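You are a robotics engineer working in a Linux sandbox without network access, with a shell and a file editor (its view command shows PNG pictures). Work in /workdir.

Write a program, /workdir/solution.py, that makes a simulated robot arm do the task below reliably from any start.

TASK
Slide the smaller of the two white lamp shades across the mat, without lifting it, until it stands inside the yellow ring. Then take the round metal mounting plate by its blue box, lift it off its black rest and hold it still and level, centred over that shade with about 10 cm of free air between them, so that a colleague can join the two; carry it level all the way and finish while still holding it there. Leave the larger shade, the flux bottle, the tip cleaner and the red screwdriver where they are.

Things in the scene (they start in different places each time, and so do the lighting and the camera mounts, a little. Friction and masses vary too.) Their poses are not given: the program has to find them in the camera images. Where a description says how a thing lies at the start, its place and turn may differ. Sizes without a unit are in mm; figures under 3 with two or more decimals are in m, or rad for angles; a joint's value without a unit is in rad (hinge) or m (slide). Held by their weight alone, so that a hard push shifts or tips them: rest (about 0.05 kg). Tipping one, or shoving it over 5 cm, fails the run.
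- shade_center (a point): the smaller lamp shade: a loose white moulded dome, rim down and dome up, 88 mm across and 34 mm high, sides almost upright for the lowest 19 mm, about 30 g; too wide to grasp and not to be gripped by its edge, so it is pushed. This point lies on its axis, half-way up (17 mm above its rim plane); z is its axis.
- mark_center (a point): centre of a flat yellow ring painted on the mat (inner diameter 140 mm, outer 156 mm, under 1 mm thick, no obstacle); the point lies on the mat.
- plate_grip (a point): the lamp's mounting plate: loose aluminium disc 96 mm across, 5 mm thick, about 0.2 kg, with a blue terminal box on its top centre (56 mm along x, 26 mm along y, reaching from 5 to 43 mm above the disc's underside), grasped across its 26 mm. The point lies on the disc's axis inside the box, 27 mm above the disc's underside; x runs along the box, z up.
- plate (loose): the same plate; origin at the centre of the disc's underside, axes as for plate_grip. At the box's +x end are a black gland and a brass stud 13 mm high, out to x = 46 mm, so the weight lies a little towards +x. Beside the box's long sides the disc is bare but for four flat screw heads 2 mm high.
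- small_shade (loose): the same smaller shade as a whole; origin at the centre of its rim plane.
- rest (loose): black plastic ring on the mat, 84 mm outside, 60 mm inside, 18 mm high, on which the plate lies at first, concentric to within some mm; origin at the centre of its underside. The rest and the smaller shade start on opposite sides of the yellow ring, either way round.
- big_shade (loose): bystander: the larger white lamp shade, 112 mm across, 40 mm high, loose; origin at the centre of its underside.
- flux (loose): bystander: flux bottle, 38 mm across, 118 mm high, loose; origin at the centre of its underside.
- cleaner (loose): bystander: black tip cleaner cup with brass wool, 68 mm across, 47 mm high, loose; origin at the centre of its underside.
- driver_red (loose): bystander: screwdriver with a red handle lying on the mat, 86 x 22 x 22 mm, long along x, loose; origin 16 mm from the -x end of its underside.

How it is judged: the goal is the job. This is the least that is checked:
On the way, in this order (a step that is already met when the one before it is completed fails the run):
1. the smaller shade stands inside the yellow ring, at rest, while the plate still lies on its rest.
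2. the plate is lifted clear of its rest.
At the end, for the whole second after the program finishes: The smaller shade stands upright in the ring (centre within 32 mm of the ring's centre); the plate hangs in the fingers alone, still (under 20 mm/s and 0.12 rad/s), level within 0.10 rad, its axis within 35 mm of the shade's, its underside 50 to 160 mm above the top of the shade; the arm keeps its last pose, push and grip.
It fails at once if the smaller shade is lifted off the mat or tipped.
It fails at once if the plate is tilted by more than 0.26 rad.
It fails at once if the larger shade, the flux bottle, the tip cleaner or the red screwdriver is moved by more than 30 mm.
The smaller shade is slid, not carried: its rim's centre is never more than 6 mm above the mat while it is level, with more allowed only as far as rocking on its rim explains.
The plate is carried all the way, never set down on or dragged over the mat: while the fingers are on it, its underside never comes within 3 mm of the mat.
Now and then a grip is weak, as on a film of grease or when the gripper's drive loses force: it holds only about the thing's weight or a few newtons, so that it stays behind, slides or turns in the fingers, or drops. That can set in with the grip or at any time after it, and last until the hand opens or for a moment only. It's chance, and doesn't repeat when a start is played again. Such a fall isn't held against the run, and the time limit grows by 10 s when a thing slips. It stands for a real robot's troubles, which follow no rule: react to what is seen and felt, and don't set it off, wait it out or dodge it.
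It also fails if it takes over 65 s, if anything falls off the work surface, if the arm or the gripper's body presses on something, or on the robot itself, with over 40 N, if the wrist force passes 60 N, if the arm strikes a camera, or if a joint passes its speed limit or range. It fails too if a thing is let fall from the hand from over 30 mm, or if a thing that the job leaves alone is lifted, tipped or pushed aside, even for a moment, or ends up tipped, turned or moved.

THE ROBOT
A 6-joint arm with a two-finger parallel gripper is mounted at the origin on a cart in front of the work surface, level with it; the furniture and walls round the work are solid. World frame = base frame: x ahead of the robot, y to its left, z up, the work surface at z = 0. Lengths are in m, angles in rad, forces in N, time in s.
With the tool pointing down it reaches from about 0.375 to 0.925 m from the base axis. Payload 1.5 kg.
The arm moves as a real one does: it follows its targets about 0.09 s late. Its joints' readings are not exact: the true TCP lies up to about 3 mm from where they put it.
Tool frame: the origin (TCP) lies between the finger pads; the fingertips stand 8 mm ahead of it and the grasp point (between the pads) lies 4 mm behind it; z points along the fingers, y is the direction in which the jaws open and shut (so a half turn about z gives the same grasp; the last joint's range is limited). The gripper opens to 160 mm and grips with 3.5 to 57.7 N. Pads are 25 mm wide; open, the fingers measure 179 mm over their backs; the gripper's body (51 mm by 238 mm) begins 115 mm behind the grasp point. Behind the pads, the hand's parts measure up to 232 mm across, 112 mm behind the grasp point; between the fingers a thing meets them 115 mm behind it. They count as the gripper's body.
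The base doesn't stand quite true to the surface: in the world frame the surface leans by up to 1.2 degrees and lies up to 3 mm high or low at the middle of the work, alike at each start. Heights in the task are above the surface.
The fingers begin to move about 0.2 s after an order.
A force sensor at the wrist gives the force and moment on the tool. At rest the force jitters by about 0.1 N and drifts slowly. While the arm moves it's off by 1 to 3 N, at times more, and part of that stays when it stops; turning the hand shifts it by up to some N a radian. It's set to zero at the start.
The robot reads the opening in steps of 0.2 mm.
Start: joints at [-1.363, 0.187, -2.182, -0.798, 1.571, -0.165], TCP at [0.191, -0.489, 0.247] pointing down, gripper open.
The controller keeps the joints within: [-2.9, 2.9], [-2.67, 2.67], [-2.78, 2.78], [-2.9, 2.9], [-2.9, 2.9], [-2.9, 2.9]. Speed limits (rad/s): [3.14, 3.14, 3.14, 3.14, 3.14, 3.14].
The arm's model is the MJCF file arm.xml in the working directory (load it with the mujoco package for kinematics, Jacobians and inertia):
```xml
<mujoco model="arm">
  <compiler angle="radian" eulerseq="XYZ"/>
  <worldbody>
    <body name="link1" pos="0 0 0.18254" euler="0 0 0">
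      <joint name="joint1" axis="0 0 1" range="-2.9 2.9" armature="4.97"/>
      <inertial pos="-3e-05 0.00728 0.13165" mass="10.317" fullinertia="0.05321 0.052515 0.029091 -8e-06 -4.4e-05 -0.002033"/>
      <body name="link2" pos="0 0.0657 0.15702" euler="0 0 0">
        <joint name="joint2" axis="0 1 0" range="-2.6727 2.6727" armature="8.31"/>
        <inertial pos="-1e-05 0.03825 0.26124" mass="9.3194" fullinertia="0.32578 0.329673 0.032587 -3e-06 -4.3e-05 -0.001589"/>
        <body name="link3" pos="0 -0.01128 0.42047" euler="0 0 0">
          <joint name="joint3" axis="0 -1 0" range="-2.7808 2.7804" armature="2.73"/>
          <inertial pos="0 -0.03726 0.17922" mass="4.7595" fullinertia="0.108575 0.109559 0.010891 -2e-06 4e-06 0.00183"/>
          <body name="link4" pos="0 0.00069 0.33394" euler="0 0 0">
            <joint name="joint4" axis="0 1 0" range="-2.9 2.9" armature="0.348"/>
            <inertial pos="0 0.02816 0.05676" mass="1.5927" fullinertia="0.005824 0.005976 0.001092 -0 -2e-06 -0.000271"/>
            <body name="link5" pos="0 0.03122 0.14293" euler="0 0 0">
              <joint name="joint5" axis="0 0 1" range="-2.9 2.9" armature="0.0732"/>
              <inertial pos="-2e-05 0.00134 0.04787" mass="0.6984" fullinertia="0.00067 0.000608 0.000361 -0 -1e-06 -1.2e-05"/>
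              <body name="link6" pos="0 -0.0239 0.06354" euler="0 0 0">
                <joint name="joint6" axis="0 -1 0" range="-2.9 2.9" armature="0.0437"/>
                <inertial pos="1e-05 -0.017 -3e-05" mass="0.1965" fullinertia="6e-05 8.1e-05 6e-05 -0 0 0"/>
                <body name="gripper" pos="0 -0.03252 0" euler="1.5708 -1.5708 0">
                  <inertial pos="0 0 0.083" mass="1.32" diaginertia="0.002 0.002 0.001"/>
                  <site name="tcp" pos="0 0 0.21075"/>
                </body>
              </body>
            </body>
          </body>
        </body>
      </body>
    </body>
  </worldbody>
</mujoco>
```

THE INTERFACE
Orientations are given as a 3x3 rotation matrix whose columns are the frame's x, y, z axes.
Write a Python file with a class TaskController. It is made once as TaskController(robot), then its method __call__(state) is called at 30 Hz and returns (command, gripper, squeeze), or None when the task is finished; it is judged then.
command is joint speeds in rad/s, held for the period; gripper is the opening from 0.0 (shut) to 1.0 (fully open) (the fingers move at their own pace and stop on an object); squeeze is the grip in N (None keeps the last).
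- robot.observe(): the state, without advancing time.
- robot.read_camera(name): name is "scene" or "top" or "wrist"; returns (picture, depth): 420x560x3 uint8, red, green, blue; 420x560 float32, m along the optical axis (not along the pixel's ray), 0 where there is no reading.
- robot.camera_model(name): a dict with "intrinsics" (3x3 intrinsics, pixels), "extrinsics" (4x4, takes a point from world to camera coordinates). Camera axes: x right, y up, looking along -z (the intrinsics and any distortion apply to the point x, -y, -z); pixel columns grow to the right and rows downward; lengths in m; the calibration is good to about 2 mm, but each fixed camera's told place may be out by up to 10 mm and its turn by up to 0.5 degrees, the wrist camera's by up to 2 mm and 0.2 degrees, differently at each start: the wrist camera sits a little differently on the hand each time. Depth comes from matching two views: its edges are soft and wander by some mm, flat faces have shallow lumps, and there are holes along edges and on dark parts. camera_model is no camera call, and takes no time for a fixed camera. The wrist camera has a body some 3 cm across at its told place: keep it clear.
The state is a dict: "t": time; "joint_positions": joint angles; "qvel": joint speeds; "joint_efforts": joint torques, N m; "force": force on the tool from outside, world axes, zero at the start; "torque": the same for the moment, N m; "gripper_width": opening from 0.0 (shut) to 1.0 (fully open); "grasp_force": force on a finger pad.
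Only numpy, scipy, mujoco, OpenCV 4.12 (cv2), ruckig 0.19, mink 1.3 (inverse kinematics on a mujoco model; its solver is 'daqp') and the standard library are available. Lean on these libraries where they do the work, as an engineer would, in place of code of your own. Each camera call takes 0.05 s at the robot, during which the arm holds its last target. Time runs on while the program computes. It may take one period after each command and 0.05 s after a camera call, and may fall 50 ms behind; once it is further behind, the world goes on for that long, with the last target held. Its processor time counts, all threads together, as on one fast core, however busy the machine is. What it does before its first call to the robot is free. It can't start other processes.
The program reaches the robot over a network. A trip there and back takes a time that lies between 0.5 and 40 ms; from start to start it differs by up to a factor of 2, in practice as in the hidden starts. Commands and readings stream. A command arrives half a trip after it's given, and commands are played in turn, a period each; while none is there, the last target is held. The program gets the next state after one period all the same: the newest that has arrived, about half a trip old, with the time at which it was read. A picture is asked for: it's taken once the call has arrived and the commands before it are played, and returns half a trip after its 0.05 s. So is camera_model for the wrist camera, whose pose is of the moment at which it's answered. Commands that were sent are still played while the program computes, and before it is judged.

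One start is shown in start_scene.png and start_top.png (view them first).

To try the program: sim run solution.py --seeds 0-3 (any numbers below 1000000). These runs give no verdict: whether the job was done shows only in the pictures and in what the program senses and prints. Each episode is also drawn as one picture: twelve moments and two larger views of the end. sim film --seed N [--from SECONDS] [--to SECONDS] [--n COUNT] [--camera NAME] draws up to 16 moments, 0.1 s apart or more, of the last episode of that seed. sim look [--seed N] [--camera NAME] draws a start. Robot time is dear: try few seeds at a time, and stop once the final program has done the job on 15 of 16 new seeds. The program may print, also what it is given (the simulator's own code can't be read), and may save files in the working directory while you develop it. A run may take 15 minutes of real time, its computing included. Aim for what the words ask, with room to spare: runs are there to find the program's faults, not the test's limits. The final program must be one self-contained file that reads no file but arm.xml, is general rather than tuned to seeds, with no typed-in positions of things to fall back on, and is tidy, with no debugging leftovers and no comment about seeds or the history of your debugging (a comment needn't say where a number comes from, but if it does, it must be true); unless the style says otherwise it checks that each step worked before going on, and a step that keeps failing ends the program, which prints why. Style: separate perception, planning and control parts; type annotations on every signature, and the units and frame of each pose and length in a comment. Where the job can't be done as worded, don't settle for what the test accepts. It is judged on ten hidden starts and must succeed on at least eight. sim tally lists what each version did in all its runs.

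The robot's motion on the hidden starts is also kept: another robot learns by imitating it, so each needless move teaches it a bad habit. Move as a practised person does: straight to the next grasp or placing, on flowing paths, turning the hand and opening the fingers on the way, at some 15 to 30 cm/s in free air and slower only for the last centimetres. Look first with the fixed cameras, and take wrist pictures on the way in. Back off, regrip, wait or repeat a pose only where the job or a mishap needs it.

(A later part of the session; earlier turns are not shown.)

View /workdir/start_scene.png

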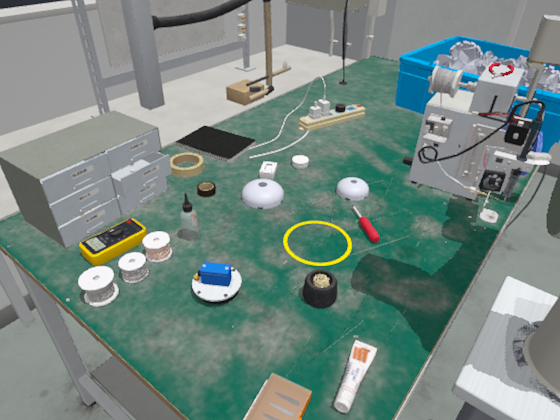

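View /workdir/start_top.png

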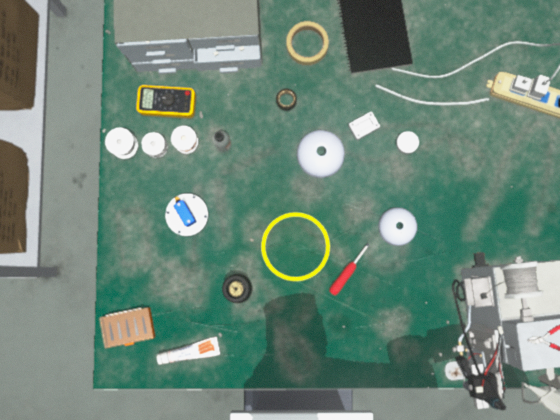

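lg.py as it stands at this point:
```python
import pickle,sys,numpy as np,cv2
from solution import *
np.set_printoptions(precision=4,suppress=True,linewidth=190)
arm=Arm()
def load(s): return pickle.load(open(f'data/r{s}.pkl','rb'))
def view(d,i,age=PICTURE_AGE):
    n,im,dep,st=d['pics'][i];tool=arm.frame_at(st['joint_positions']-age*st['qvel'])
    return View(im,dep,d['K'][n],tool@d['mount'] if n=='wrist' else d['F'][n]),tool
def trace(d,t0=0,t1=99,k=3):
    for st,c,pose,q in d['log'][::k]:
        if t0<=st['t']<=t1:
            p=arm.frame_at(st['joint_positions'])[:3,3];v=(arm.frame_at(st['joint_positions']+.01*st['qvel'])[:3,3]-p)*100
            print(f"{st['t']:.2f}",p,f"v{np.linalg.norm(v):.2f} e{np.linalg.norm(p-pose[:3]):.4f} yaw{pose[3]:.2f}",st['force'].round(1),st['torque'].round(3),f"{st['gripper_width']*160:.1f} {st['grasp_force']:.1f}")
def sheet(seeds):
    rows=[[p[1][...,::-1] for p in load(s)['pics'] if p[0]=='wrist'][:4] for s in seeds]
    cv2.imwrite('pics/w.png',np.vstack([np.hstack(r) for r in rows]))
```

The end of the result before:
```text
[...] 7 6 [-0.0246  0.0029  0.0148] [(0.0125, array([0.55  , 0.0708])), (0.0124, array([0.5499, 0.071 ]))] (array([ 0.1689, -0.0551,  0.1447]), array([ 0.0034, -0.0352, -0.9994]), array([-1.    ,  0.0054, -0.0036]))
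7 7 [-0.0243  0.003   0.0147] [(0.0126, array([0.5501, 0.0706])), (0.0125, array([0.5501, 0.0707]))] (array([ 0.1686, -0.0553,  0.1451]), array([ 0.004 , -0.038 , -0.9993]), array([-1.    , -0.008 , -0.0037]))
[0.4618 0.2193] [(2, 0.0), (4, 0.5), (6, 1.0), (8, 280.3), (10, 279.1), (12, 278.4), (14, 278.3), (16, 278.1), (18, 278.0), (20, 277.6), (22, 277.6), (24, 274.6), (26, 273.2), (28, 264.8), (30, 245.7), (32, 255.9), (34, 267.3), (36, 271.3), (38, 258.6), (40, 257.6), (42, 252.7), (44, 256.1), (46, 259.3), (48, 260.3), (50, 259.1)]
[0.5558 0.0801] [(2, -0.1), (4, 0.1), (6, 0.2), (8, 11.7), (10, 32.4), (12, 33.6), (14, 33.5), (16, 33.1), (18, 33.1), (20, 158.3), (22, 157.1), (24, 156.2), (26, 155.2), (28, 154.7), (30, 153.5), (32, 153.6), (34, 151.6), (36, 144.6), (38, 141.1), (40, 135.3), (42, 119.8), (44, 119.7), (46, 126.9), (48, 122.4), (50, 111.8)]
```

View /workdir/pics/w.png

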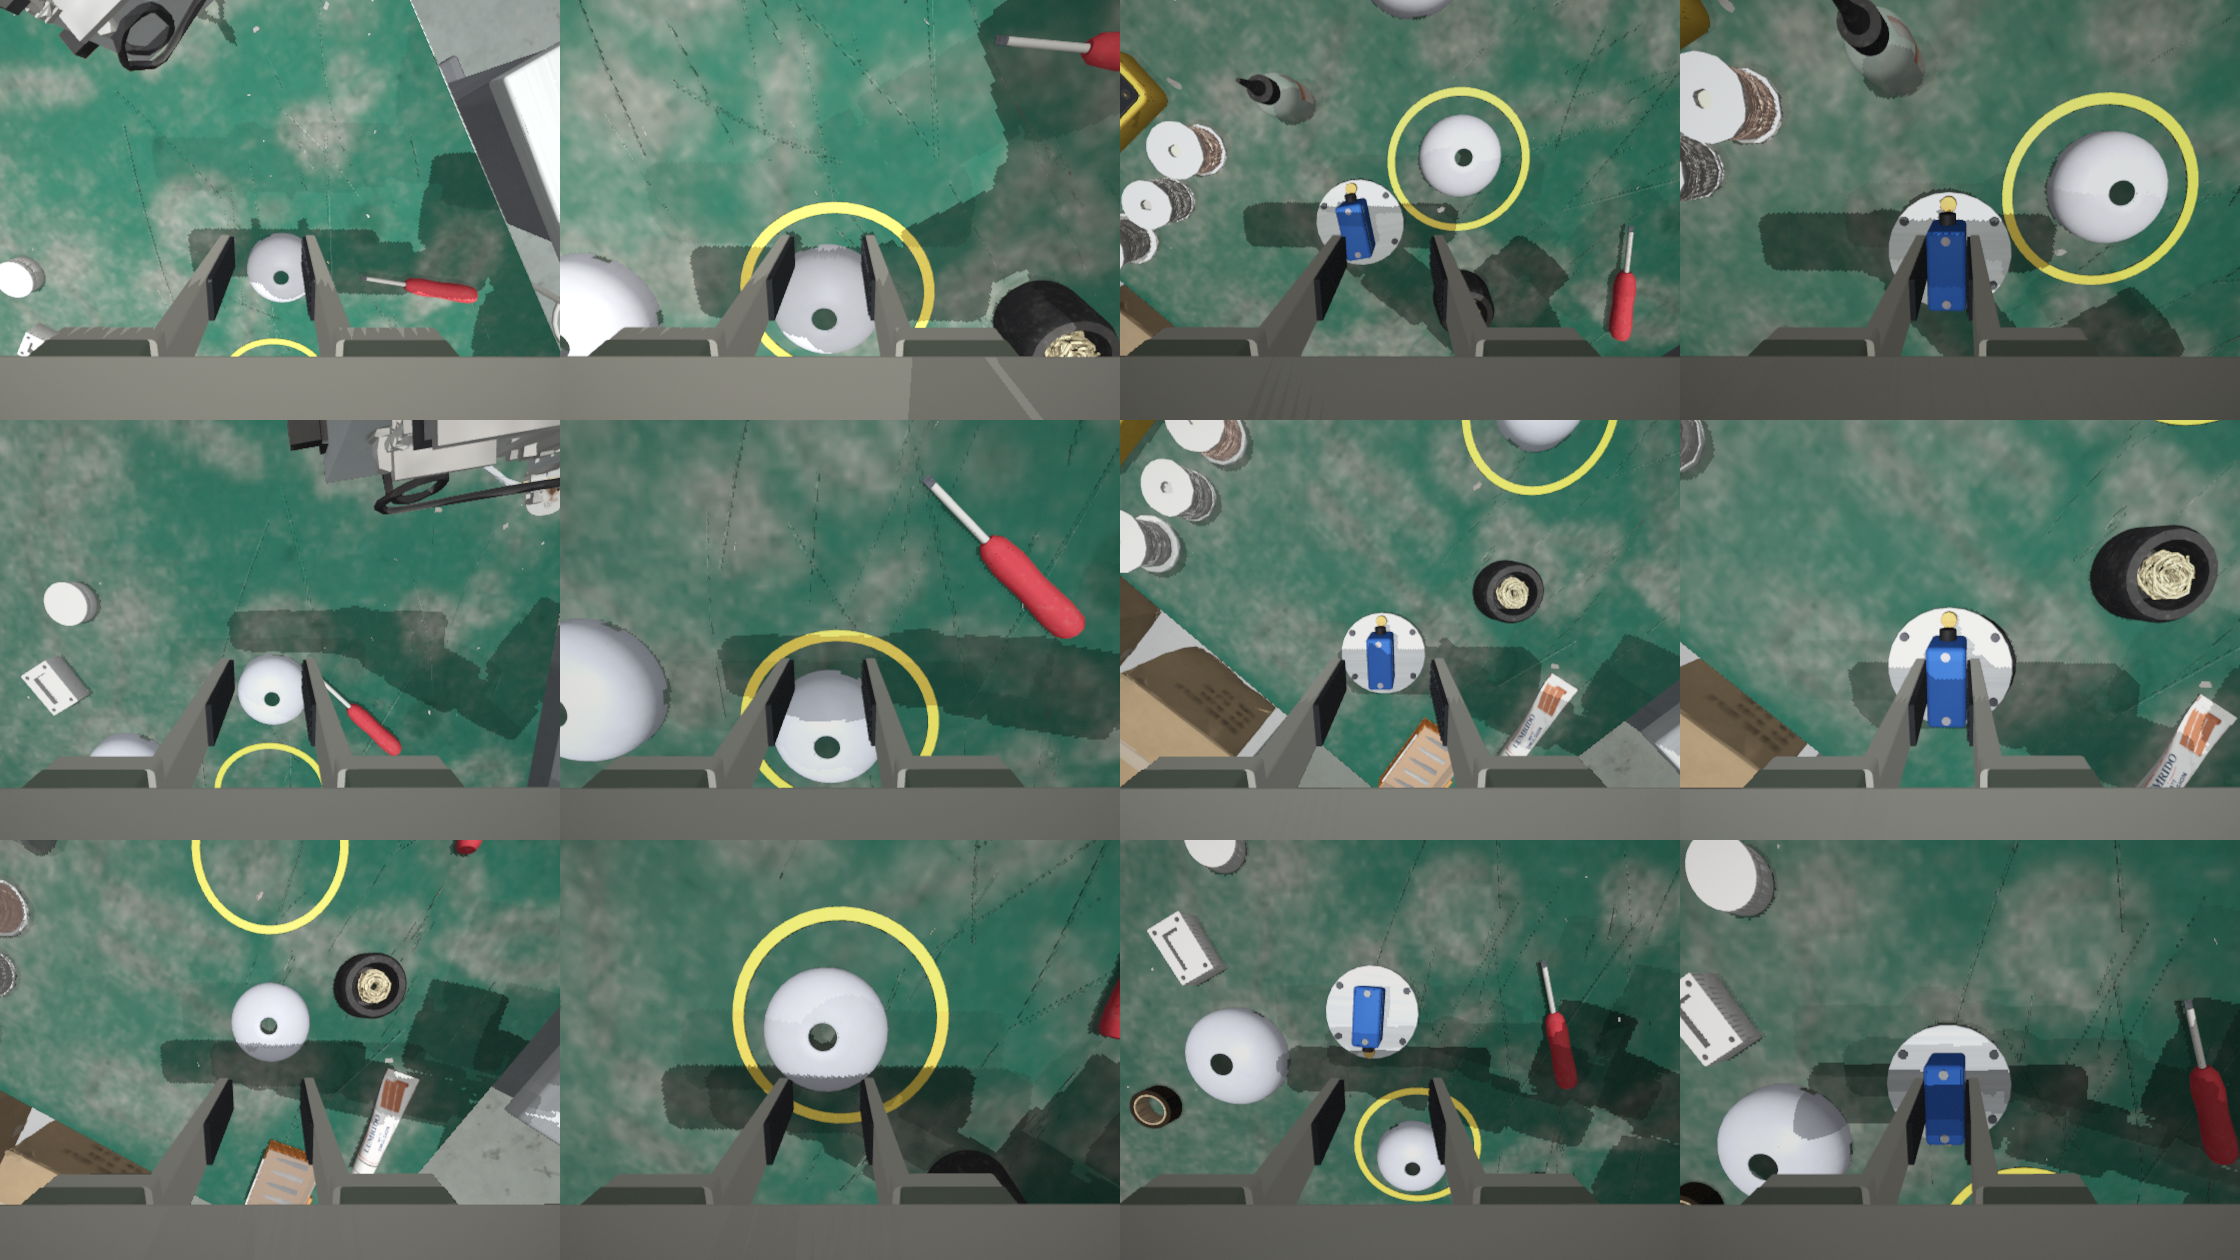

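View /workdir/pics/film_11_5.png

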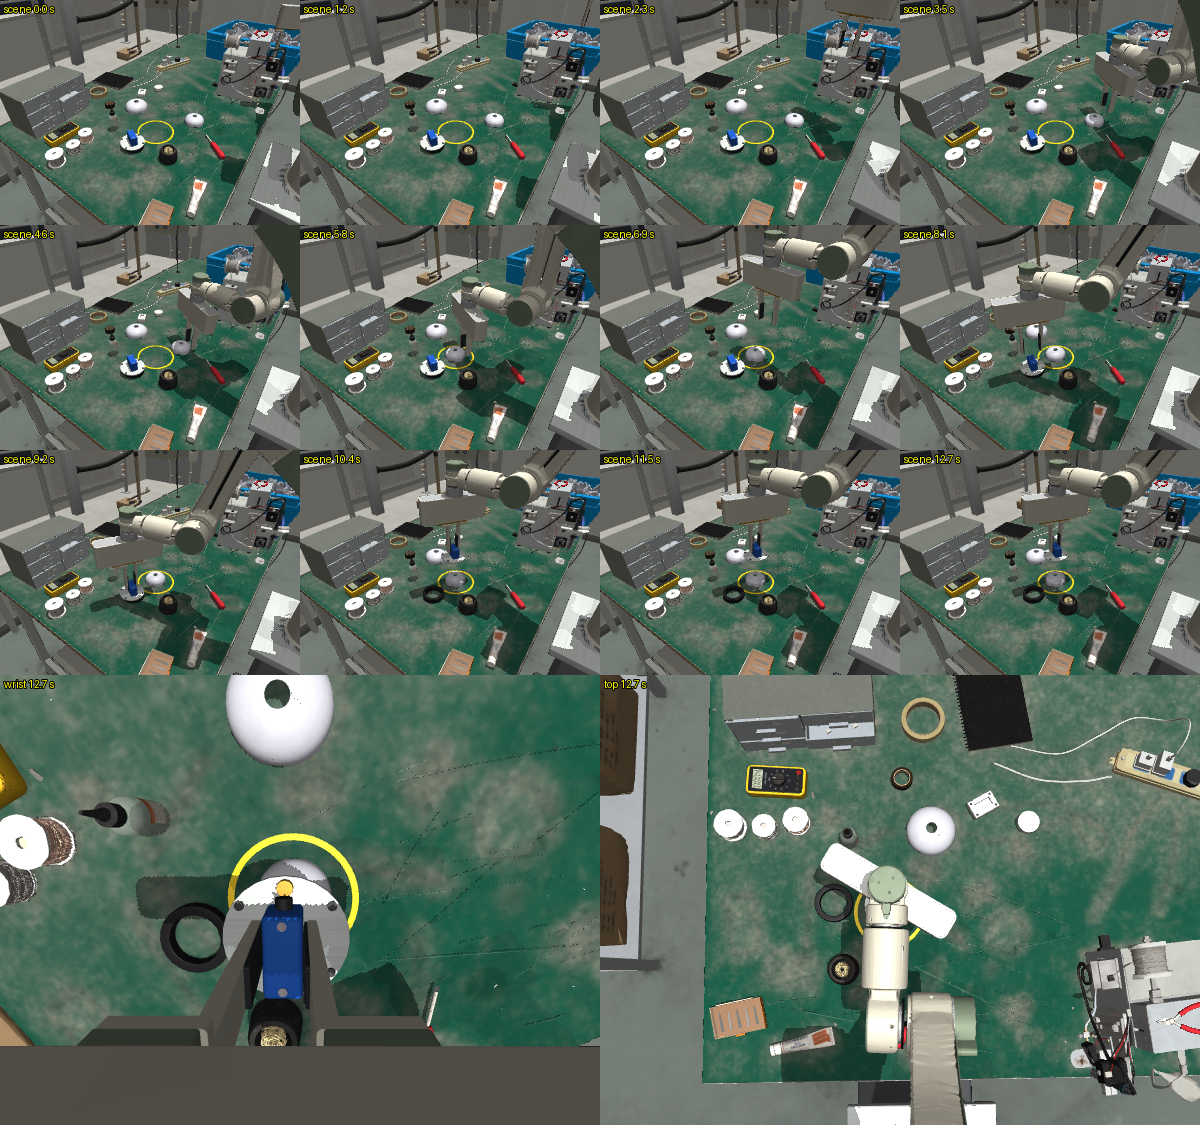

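```bash
cd /workdir; python -c "
from lg import *
d=load(7);trace(d,9.5,11.3,1)
for s in (5,6,7):
  d=load(s);L=d['log']
  print(s,[ (L[i][0]['joint_positions']-L[0][0]['joint_positions']) for i in (1,2,3)])
  for i in range(5,len(L)):
    if abs(L[i][0]['qvel']).max()<.015 and abs(L[i][3]-L[i-1][3]).max()<1e-5 and i%3==0: print(s,round(L[i][0]['t'],2),L[i][0]['joint_positions']-L[i][3])
  print('torque',np.mean([l[0]['torque'] for l in L[-10:]],0),np.mean([l[0]['force'] for l in L[-10:]],0),L[-1][2][3])
for s,i,g in ((7,3,(.556,.08)),(5,5,(.57,.057)),(5,3,(.57,.057)),(5,4,(.57,.057)),(5,8,(.57,.057))):
  v,_=view(load(s),i);c=find_shade(v,np.array(g));r=np.linalg.norm(v.points[...,:2]-c,axis=2)
  print(c-find_ring(v),[(a,round(1000*float(np.median(v.height[(abs(r-a/1000)<.001)&v.valid&(v.height<.05)])),1)) for a in range(10,50,3)])
print(dome_height(np.arange(10,50,3)/1000))
"
```

```text
9.52 [ 0.6114 -0.0957  0.0484] v0.05 e0.0091 yaw-1.60 [-0.2 -0.2 -0.3] [ 0.03   0.02  -0.005] 60.0 0.0
9.55 [ 0.6115 -0.0959  0.0468] v0.04 e0.0081 yaw-1.60 [ 0.4  0.4 -0.4] [ 0.01   0.014 -0.003] 60.0 0.0
9.58 [ 0.6116 -0.0959  0.0455] v0.03 e0.0074 yaw-1.60 [ 0.3  0.2 -0.8] [0.015 0.016 0.002] 60.0 0.0
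9.62 [ 0.6117 -0.0958  0.0447] v0.02 e0.0069 yaw-1.60 [-0.1  0.5 -0.3] [0.036 0.024 0.001] 60.0 0.0
9.65 [ 0.6118 -0.0958  0.0443] v0.01 e0.0068 yaw-1.60 [-0.1  0.1 -0.2] [0.034 0.022 0.001] 60.0 0.0
9.68 [ 0.6121 -0.0959  0.0444] v0.01 e0.0071 yaw-1.60 [ 0.  -0.  -0.1] [ 0.024  0.018 -0.004] 60.0 0.0
9.72 [ 0.6123 -0.0961  0.0445] v0.01 e0.0073 yaw-1.60 [-0.1 -0.4 -0.1] [ 0.008  0.03  -0.003] 60.0 0.0
9.75 [ 0.6126 -0.0962  0.0448] v0.01 e0.0078 yaw-1.60 [-0.1 -0.4  0.1] [ 0.003  0.015 -0.009] 59.2 0.0
9.78 [ 0.6129 -0.0962  0.045 ] v0.00 e0.0081 yaw-1.60 [ 0.1 -0.1  0. ] [ 0.018 -0.    -0.008] 55.6 0.0
9.82 [ 0.6128 -0.0961  0.0449] v0.01 e0.0080 yaw-1.60 [ 0.1 -0.3  0.1] [ 0.025  0.006 -0.003] 50.3 0.0
9.85 [ 0.6127 -0.0961  0.0447] v0.00 e0.0078 yaw-1.60 [ 0.1 -0.2 -0.2] [0.015 0.022 0.005] 44.5 0.0
9.88 [ 0.6127 -0.0962  0.0447] v0.00 e0.0078 yaw-1.60 [ 0.1 -0.4 -0.1] [ 0.018  0.028 -0.003] 38.0 0.0
9.92 [ 0.6125 -0.0963  0.0447] v0.01 e0.0077 yaw-1.60 [-0.3 -0.5 -0.2] [-0.009  0.09  -0.012] 31.5 0.1
9.95 [ 0.6127 -0.0962  0.0448] v0.02 e0.0078 yaw-1.60 [-1.2  0.5  5.1] [ 0.201  0.673 -0.004] 26.1 40.0
10.05 [ 0.6129 -0.0963  0.0449] v0.00 e0.0078 yaw-1.60 [0.4 0.1 0.8] [ 0.089  0.131 -0.017] 26.1 39.5
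10.08 [ 0.6129 -0.0962  0.045 ] v0.00 e0.0075 yaw-1.60 [0.5 0.1 0.5] [ 0.05   0.011 -0.003] 26.1 39.4
10.12 [ 0.6129 -0.0962  0.0449] v0.00 e0.0071 yaw-1.60 [0.2 0.1 1.1] [ 0.071  0.153 -0.007] 26.1 39.5
10.15 [ 0.6128 -0.0963  0.0449] v0.01 e0.0067 yaw-1.60 [ 0.1 -0.7 -0.6] [-0.065 -0.006 -0.006] 25.9 22.5
10.18 [ 0.6126 -0.0962  0.0448] v0.01 e0.0068 yaw-1.60 [ 0.1 -0.  -0.7] [ 0.072  0.034 -0.02 ] 26.1 8.5
10.22 [ 0.6122 -0.0961  0.045 ] v0.02 e0.0076 yaw-1.60 [-0.1  0.1 -2. ] [ 0.02   0.047 -0.005] 26.1 6.4
10.25 [ 0.6119 -0.096   0.0458] v0.04 e0.0089 yaw-1.60 [-0.2  0.2 -1.9] [ 0.033  0.079 -0.004] 26.1 5.9
10.28 [ 0.6119 -0.096   0.0473] v0.06 e0.0104 yaw-1.60 [ 0.   0.4 -1.4] [ 0.045  0.107 -0.004] 26.1 5.8
10.32 [ 0.6119 -0.096   0.0496] v0.08 e0.0118 yaw-1.60 [-0.5  0.  -2. ] [ 0.019  0.138 -0.007] 26.1 5.8
10.35 [ 0.612  -0.0961  0.0526] v0.09 e0.0131 yaw-1.60 [-0.7  0.1 -2.3] [0.032 0.116 0.004] 26.1 5.8
10.38 [ 0.6121 -0.096   0.056 ] v0.11 e0.0146 yaw-1.60 [-0.5 -0.5 -0.8] [ 0.03   0.021 -0.009] 26.1 5.8
10.42 [ 0.6124 -0.0961  0.0599] v0.12 e0.0163 yaw-1.60 [-0.3 -0.1  0.2] [0.07  0.108 0.006] 26.1 5.7
10.45 [ 0.6125 -0.0962  0.0641] v0.13 e0.0180 yaw-1.60 [ 0.7 -0.2 -0.7] [0.034 0.018 0.005] 25.9 5.8
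10.48 [ 0.6121 -0.0962  0.0686] v0.14 e0.0198 yaw-1.60 [-0.4 -1.6 -1.4] [-0.061  0.089 -0.013] 19.2 0.0
10.52 [ 0.612  -0.096   0.0737] v0.16 e0.0214 yaw-1.60 [-0.2 -0.2 -0.9] [ 0.073  0.029 -0.008] 9.5 0.0
10.55 [ 0.612  -0.096   0.0794] v0.18 e0.0225 yaw-1.60 [-0.1 -0.9  0.8] [ 0.015  0.008 -0.006] 4.6 0.0
10.58 [ 0.6118 -0.0959  0.0856] v0.19 e0.0233 yaw-1.60 [-0.  -0.5  0.5] [-0.024  0.023  0.002] 2.4 0.0
10.62 [ 0.6117 -0.0954  0.0921] v0.20 e0.0238 yaw-1.60 [-0.5 -1.3  0.8] [-0.012  0.008  0.   ] 1.2 0.0
10.65 [ 0.6116 -0.0945  0.0989] v0.21 e0.0241 yaw-1.60 [-0.8 -0.   1.3] [-0.041  0.021 -0.004] 0.6 0.0
10.68 [ 0.6114 -0.0931  0.1058] v0.21 e0.0244 yaw-1.60 [-1.3 -0.4  0.9] [-0.032  0.005 -0.004] 0.4 0.0
10.72 [ 0.6112 -0.0913  0.1127] v0.21 e0.0248 yaw-1.60 [-1.3 -0.   0.7] [-0.034  0.013 -0.002] 0.4 0.0
10.75 [ 0.6107 -0.089   0.1192] v0.21 e0.0255 yaw-1.60 [-0.5 -1.1  0.4] [-0.054  0.005 -0.01 ] 0.4 0.0
10.78 [ 0.61   -0.086   0.1253] v0.20 e0.0266 yaw-1.60 [-0.3 -1.4  0.8] [-0.059  0.014 -0.008] 0.4 0.0
10.82 [ 0.6092 -0.0824  0.1309] v0.20 e0.0280 yaw-1.60 [-0.6 -0.3  1.2] [-0.051  0.02  -0.006] 0.4 0.0
10.85 [ 0.6083 -0.0781  0.1358] v0.20 e0.0295 yaw-1.60 [-0.4 -0.7  2. ] [-0.057  0.004 -0.008] 0.4 0.0
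10.88 [ 0.6071 -0.0731  0.1399] v0.20 e0.0309 yaw-1.60 [-0.3 -0.4  1.6] [-0.041  0.005 -0.002] 0.4 0.0
10.92 [ 0.6057 -0.0675  0.143 ] v0.20 e0.0318 yaw-1.60 [ 0.5 -0.5  0.9] [-0.032 -0.003  0.002] 0.4 0.0
10.95 [ 0.6039 -0.0614  0.145 ] v0.20 e0.0320 yaw-1.60 [ 0.9 -1.1  0.1] [-0.022  0.01  -0.008] 0.4 0.0
10.98 [ 0.6017 -0.0548  0.146 ] v0.22 e0.0315 yaw-1.60 [ 1.5 -0.   0.5] [-0.014  0.     0.002] 0.4 0.0
11.02 [ 0.5991 -0.048   0.1464] v0.22 e0.0306 yaw-1.60 [1.1 1.  0.2] [0.024 0.022 0.002] 0.4 0.0
11.05 [ 0.5965 -0.0411  0.1466] v0.22 e0.0296 yaw-1.60 [-0.1  1.1 -0.2] [ 0.029  0.042 -0.002] 0.4 0.0
11.08 [ 0.5939 -0.0343  0.1467] v0.21 e0.0288 yaw-1.60 [ 0.1  0.3 -1.6] [ 0.024  0.055 -0.006] 0.4 0.0
11.12 [ 0.5917 -0.0276  0.1473] v0.21 e0.0284 yaw-1.60 [-0.4  1.1 -1.9] [ 0.03   0.045 -0.002] 0.4 0.0
11.15 [ 0.5899 -0.021   0.1483] v0.21 e0.0281 yaw-1.60 [-0.7  0.  -1.4] [ 0.032  0.03  -0.003] 0.4 0.0
11.18 [ 0.5882 -0.0146  0.1495] v0.20 e0.0280 yaw-1.60 [-0.7  0.5 -0.1] [0.027 0.026 0.001] 0.4 0.0
11.22 [ 0.5865 -0.0082  0.1509] v0.20 e0.0280 yaw-1.60 [-1.5 -0.6 -0.1] [ 0.019  0.024 -0.003] 0.4 0.0
11.25 [ 0.5848 -0.0018  0.1522] v0.20 e0.0280 yaw-1.60 [-1.2 -0.5  0.8] [0.008 0.017 0.002] 0.4 0.0
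11.28 [0.583  0.0045 0.1535] v0.20 e0.0280 yaw-1.60 [-0.5 -0.3  0.4] [ 0.021  0.018 -0.003] 0.4 0.0
5 [array([-0.    , -0.0002, -0.    ,  0.    , -0.    ,  0.    ]), array([-0.0001, -0.0001, -0.    ,  0.0001,  0.    ,  0.    ]), array([-0.0001, -0.0003, -0.    ,  0.0003, -0.    ,  0.    ])]
5 8.78 [-0.0001 -0.0012  0.0082 -0.0059 -0.      0.0001]
5 8.88 [ 0.0001 -0.001   0.0082 -0.0058 -0.      0.0001]
5 10.72 [ 0.0006  0.0003  0.0082 -0.0052  0.0004  0.0001]
5 10.82 [ 0.0004  0.0004  0.0081 -0.0054  0.0002 -0.    ]
5 10.93 [ 0.0004  0.0004  0.0082 -0.0055  0.0003 -0.    ]
5 11.03 [ 0.0005  0.0004  0.0081 -0.0056  0.0003 -0.    ]
5 11.12 [ 0.0005  0.0002  0.0081 -0.0056  0.0002 -0.    ]
torque [-0.0006  0.0448  0.0059] [-0.1965 -0.3386 -1.8654] -0.5493792492917405
6 [array([ 0.0001, -0.0001, -0.    ,  0.    ,  0.0001, -0.    ]), array([ 0.    , -0.0001, -0.    ,  0.0001,  0.    , -0.    ]), array([ 0.    , -0.0003, -0.0001,  0.0002,  0.0001, -0.    ])]
6 8.79 [-0.0005 -0.0012  0.0078 -0.0052 -0.0001 -0.0001]
6 8.89 [-0.     -0.0013  0.0083 -0.006   0.     -0.0001]
6 11.53 [ 0.0012 -0.0009  0.0072 -0.0057  0.0003  0.0005]
6 11.62 [ 0.0014 -0.0006  0.0074 -0.0057  0.0004  0.0001]
6 11.72 [ 0.0015 -0.0004  0.0077 -0.0057  0.0005 -0.    ]
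6 11.82 [ 0.0012 -0.0002  0.0079 -0.0057  0.0004 -0.0001]
6 11.93 [ 0.0008 -0.0002  0.008  -0.0057  0.0004  0.    ]
torque [ 0.0244  0.0647 -0.0037] [-0.4179  0.0812 -2.3459] -0.8049835858065368
7 [array([ 0.    , -0.0002, -0.0001,  0.0002,  0.    ,  0.    ]), array([ 0.    , -0.0002, -0.    ,  0.0001,  0.    ,  0.    ]), array([-0.    , -0.0003, -0.0001,  0.0003,  0.    ,  0.0001])]
7 9.78 [ 0.0004 -0.001   0.0084 -0.0059  0.0004 -0.    ]
7 9.88 [ 0.0004 -0.0008  0.0082 -0.0058  0.0003  0.    ]
7 11.93 [-0.0003  0.0002  0.0083 -0.0052 -0.     -0.0001]
7 12.03 [-0.0002  0.0003  0.0083 -0.0055  0.0001  0.0001]
7 12.12 [-0.0003  0.0003  0.0083 -0.0055 -0.      0.0001]
7 12.22 [-0.0003  0.0002  0.0083 -0.0056 -0.      0.0001]
7 12.32 [-0.0003  0.      0.0083 -0.0057  0.0001  0.0001]
torque [ 0.0174  0.0202 -0.0026] [ 0.1768 -0.3304 -0.2096] -1.6033266876729488
[0.0056 0.0101] [(10, 32.4), (13, 33.6), (16, 33.1), (19, 32.4), (22, 31.6), (25, 30.6), (28, 29.2), (31, 27.6), (34, 25.7), (37, 23.5), (40, 21.1), (43, 16.6), (46, 1.7), (49, 0.1)]
[ 0.0041 -0.0048] [(10, 32.7), (13, 33.4), (16, 32.9), (19, 32.2), (22, 31.4), (25, 30.4), (28, 29.1), (31, 27.7), (34, 26.0), (37, 23.6), (40, 20.4), (43, 13.8), (46, 0.5), (49, 0.1)]
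[ 0.0065 -0.0036] [(10, 33.0), (13, 33.6), (16, 32.9), (19, 32.1), (22, 31.2), (25, 30.2), (28, 29.0), (31, 27.6), (34, 25.8), (37, 23.8), (40, 21.1), (43, 15.2), (46, 1.6), (49, 0.6)]
[ 0.0045 -0.0045] [(10, 29.1), (13, 33.4), (16, 33.0), (19, 32.4), (22, 31.5), (25, 30.4), (28, 29.0), (31, 27.3), (34, 25.3), (37, 22.9), (40, 19.4), (43, 10.5), (46, 0.7), (49, 0.0)]
[ 0.0038 -0.0037] [(10, 34.4), (13, 32.2), (16, 32.7), (19, 32.1), (22, 30.9), (25, 29.1), (28, 28.2), (31, 26.5), (34, 24.5), (37, 22.0), (40, 18.2), (43, 11.8), (46, 3.2), (49, 0.9)]
[0.0339 0.0337 0.0334 0.0331 0.0325 0.0318 0.0308 0.0295 0.0277 0.0252 0.0214 0.0138 0.     0.    ]
```

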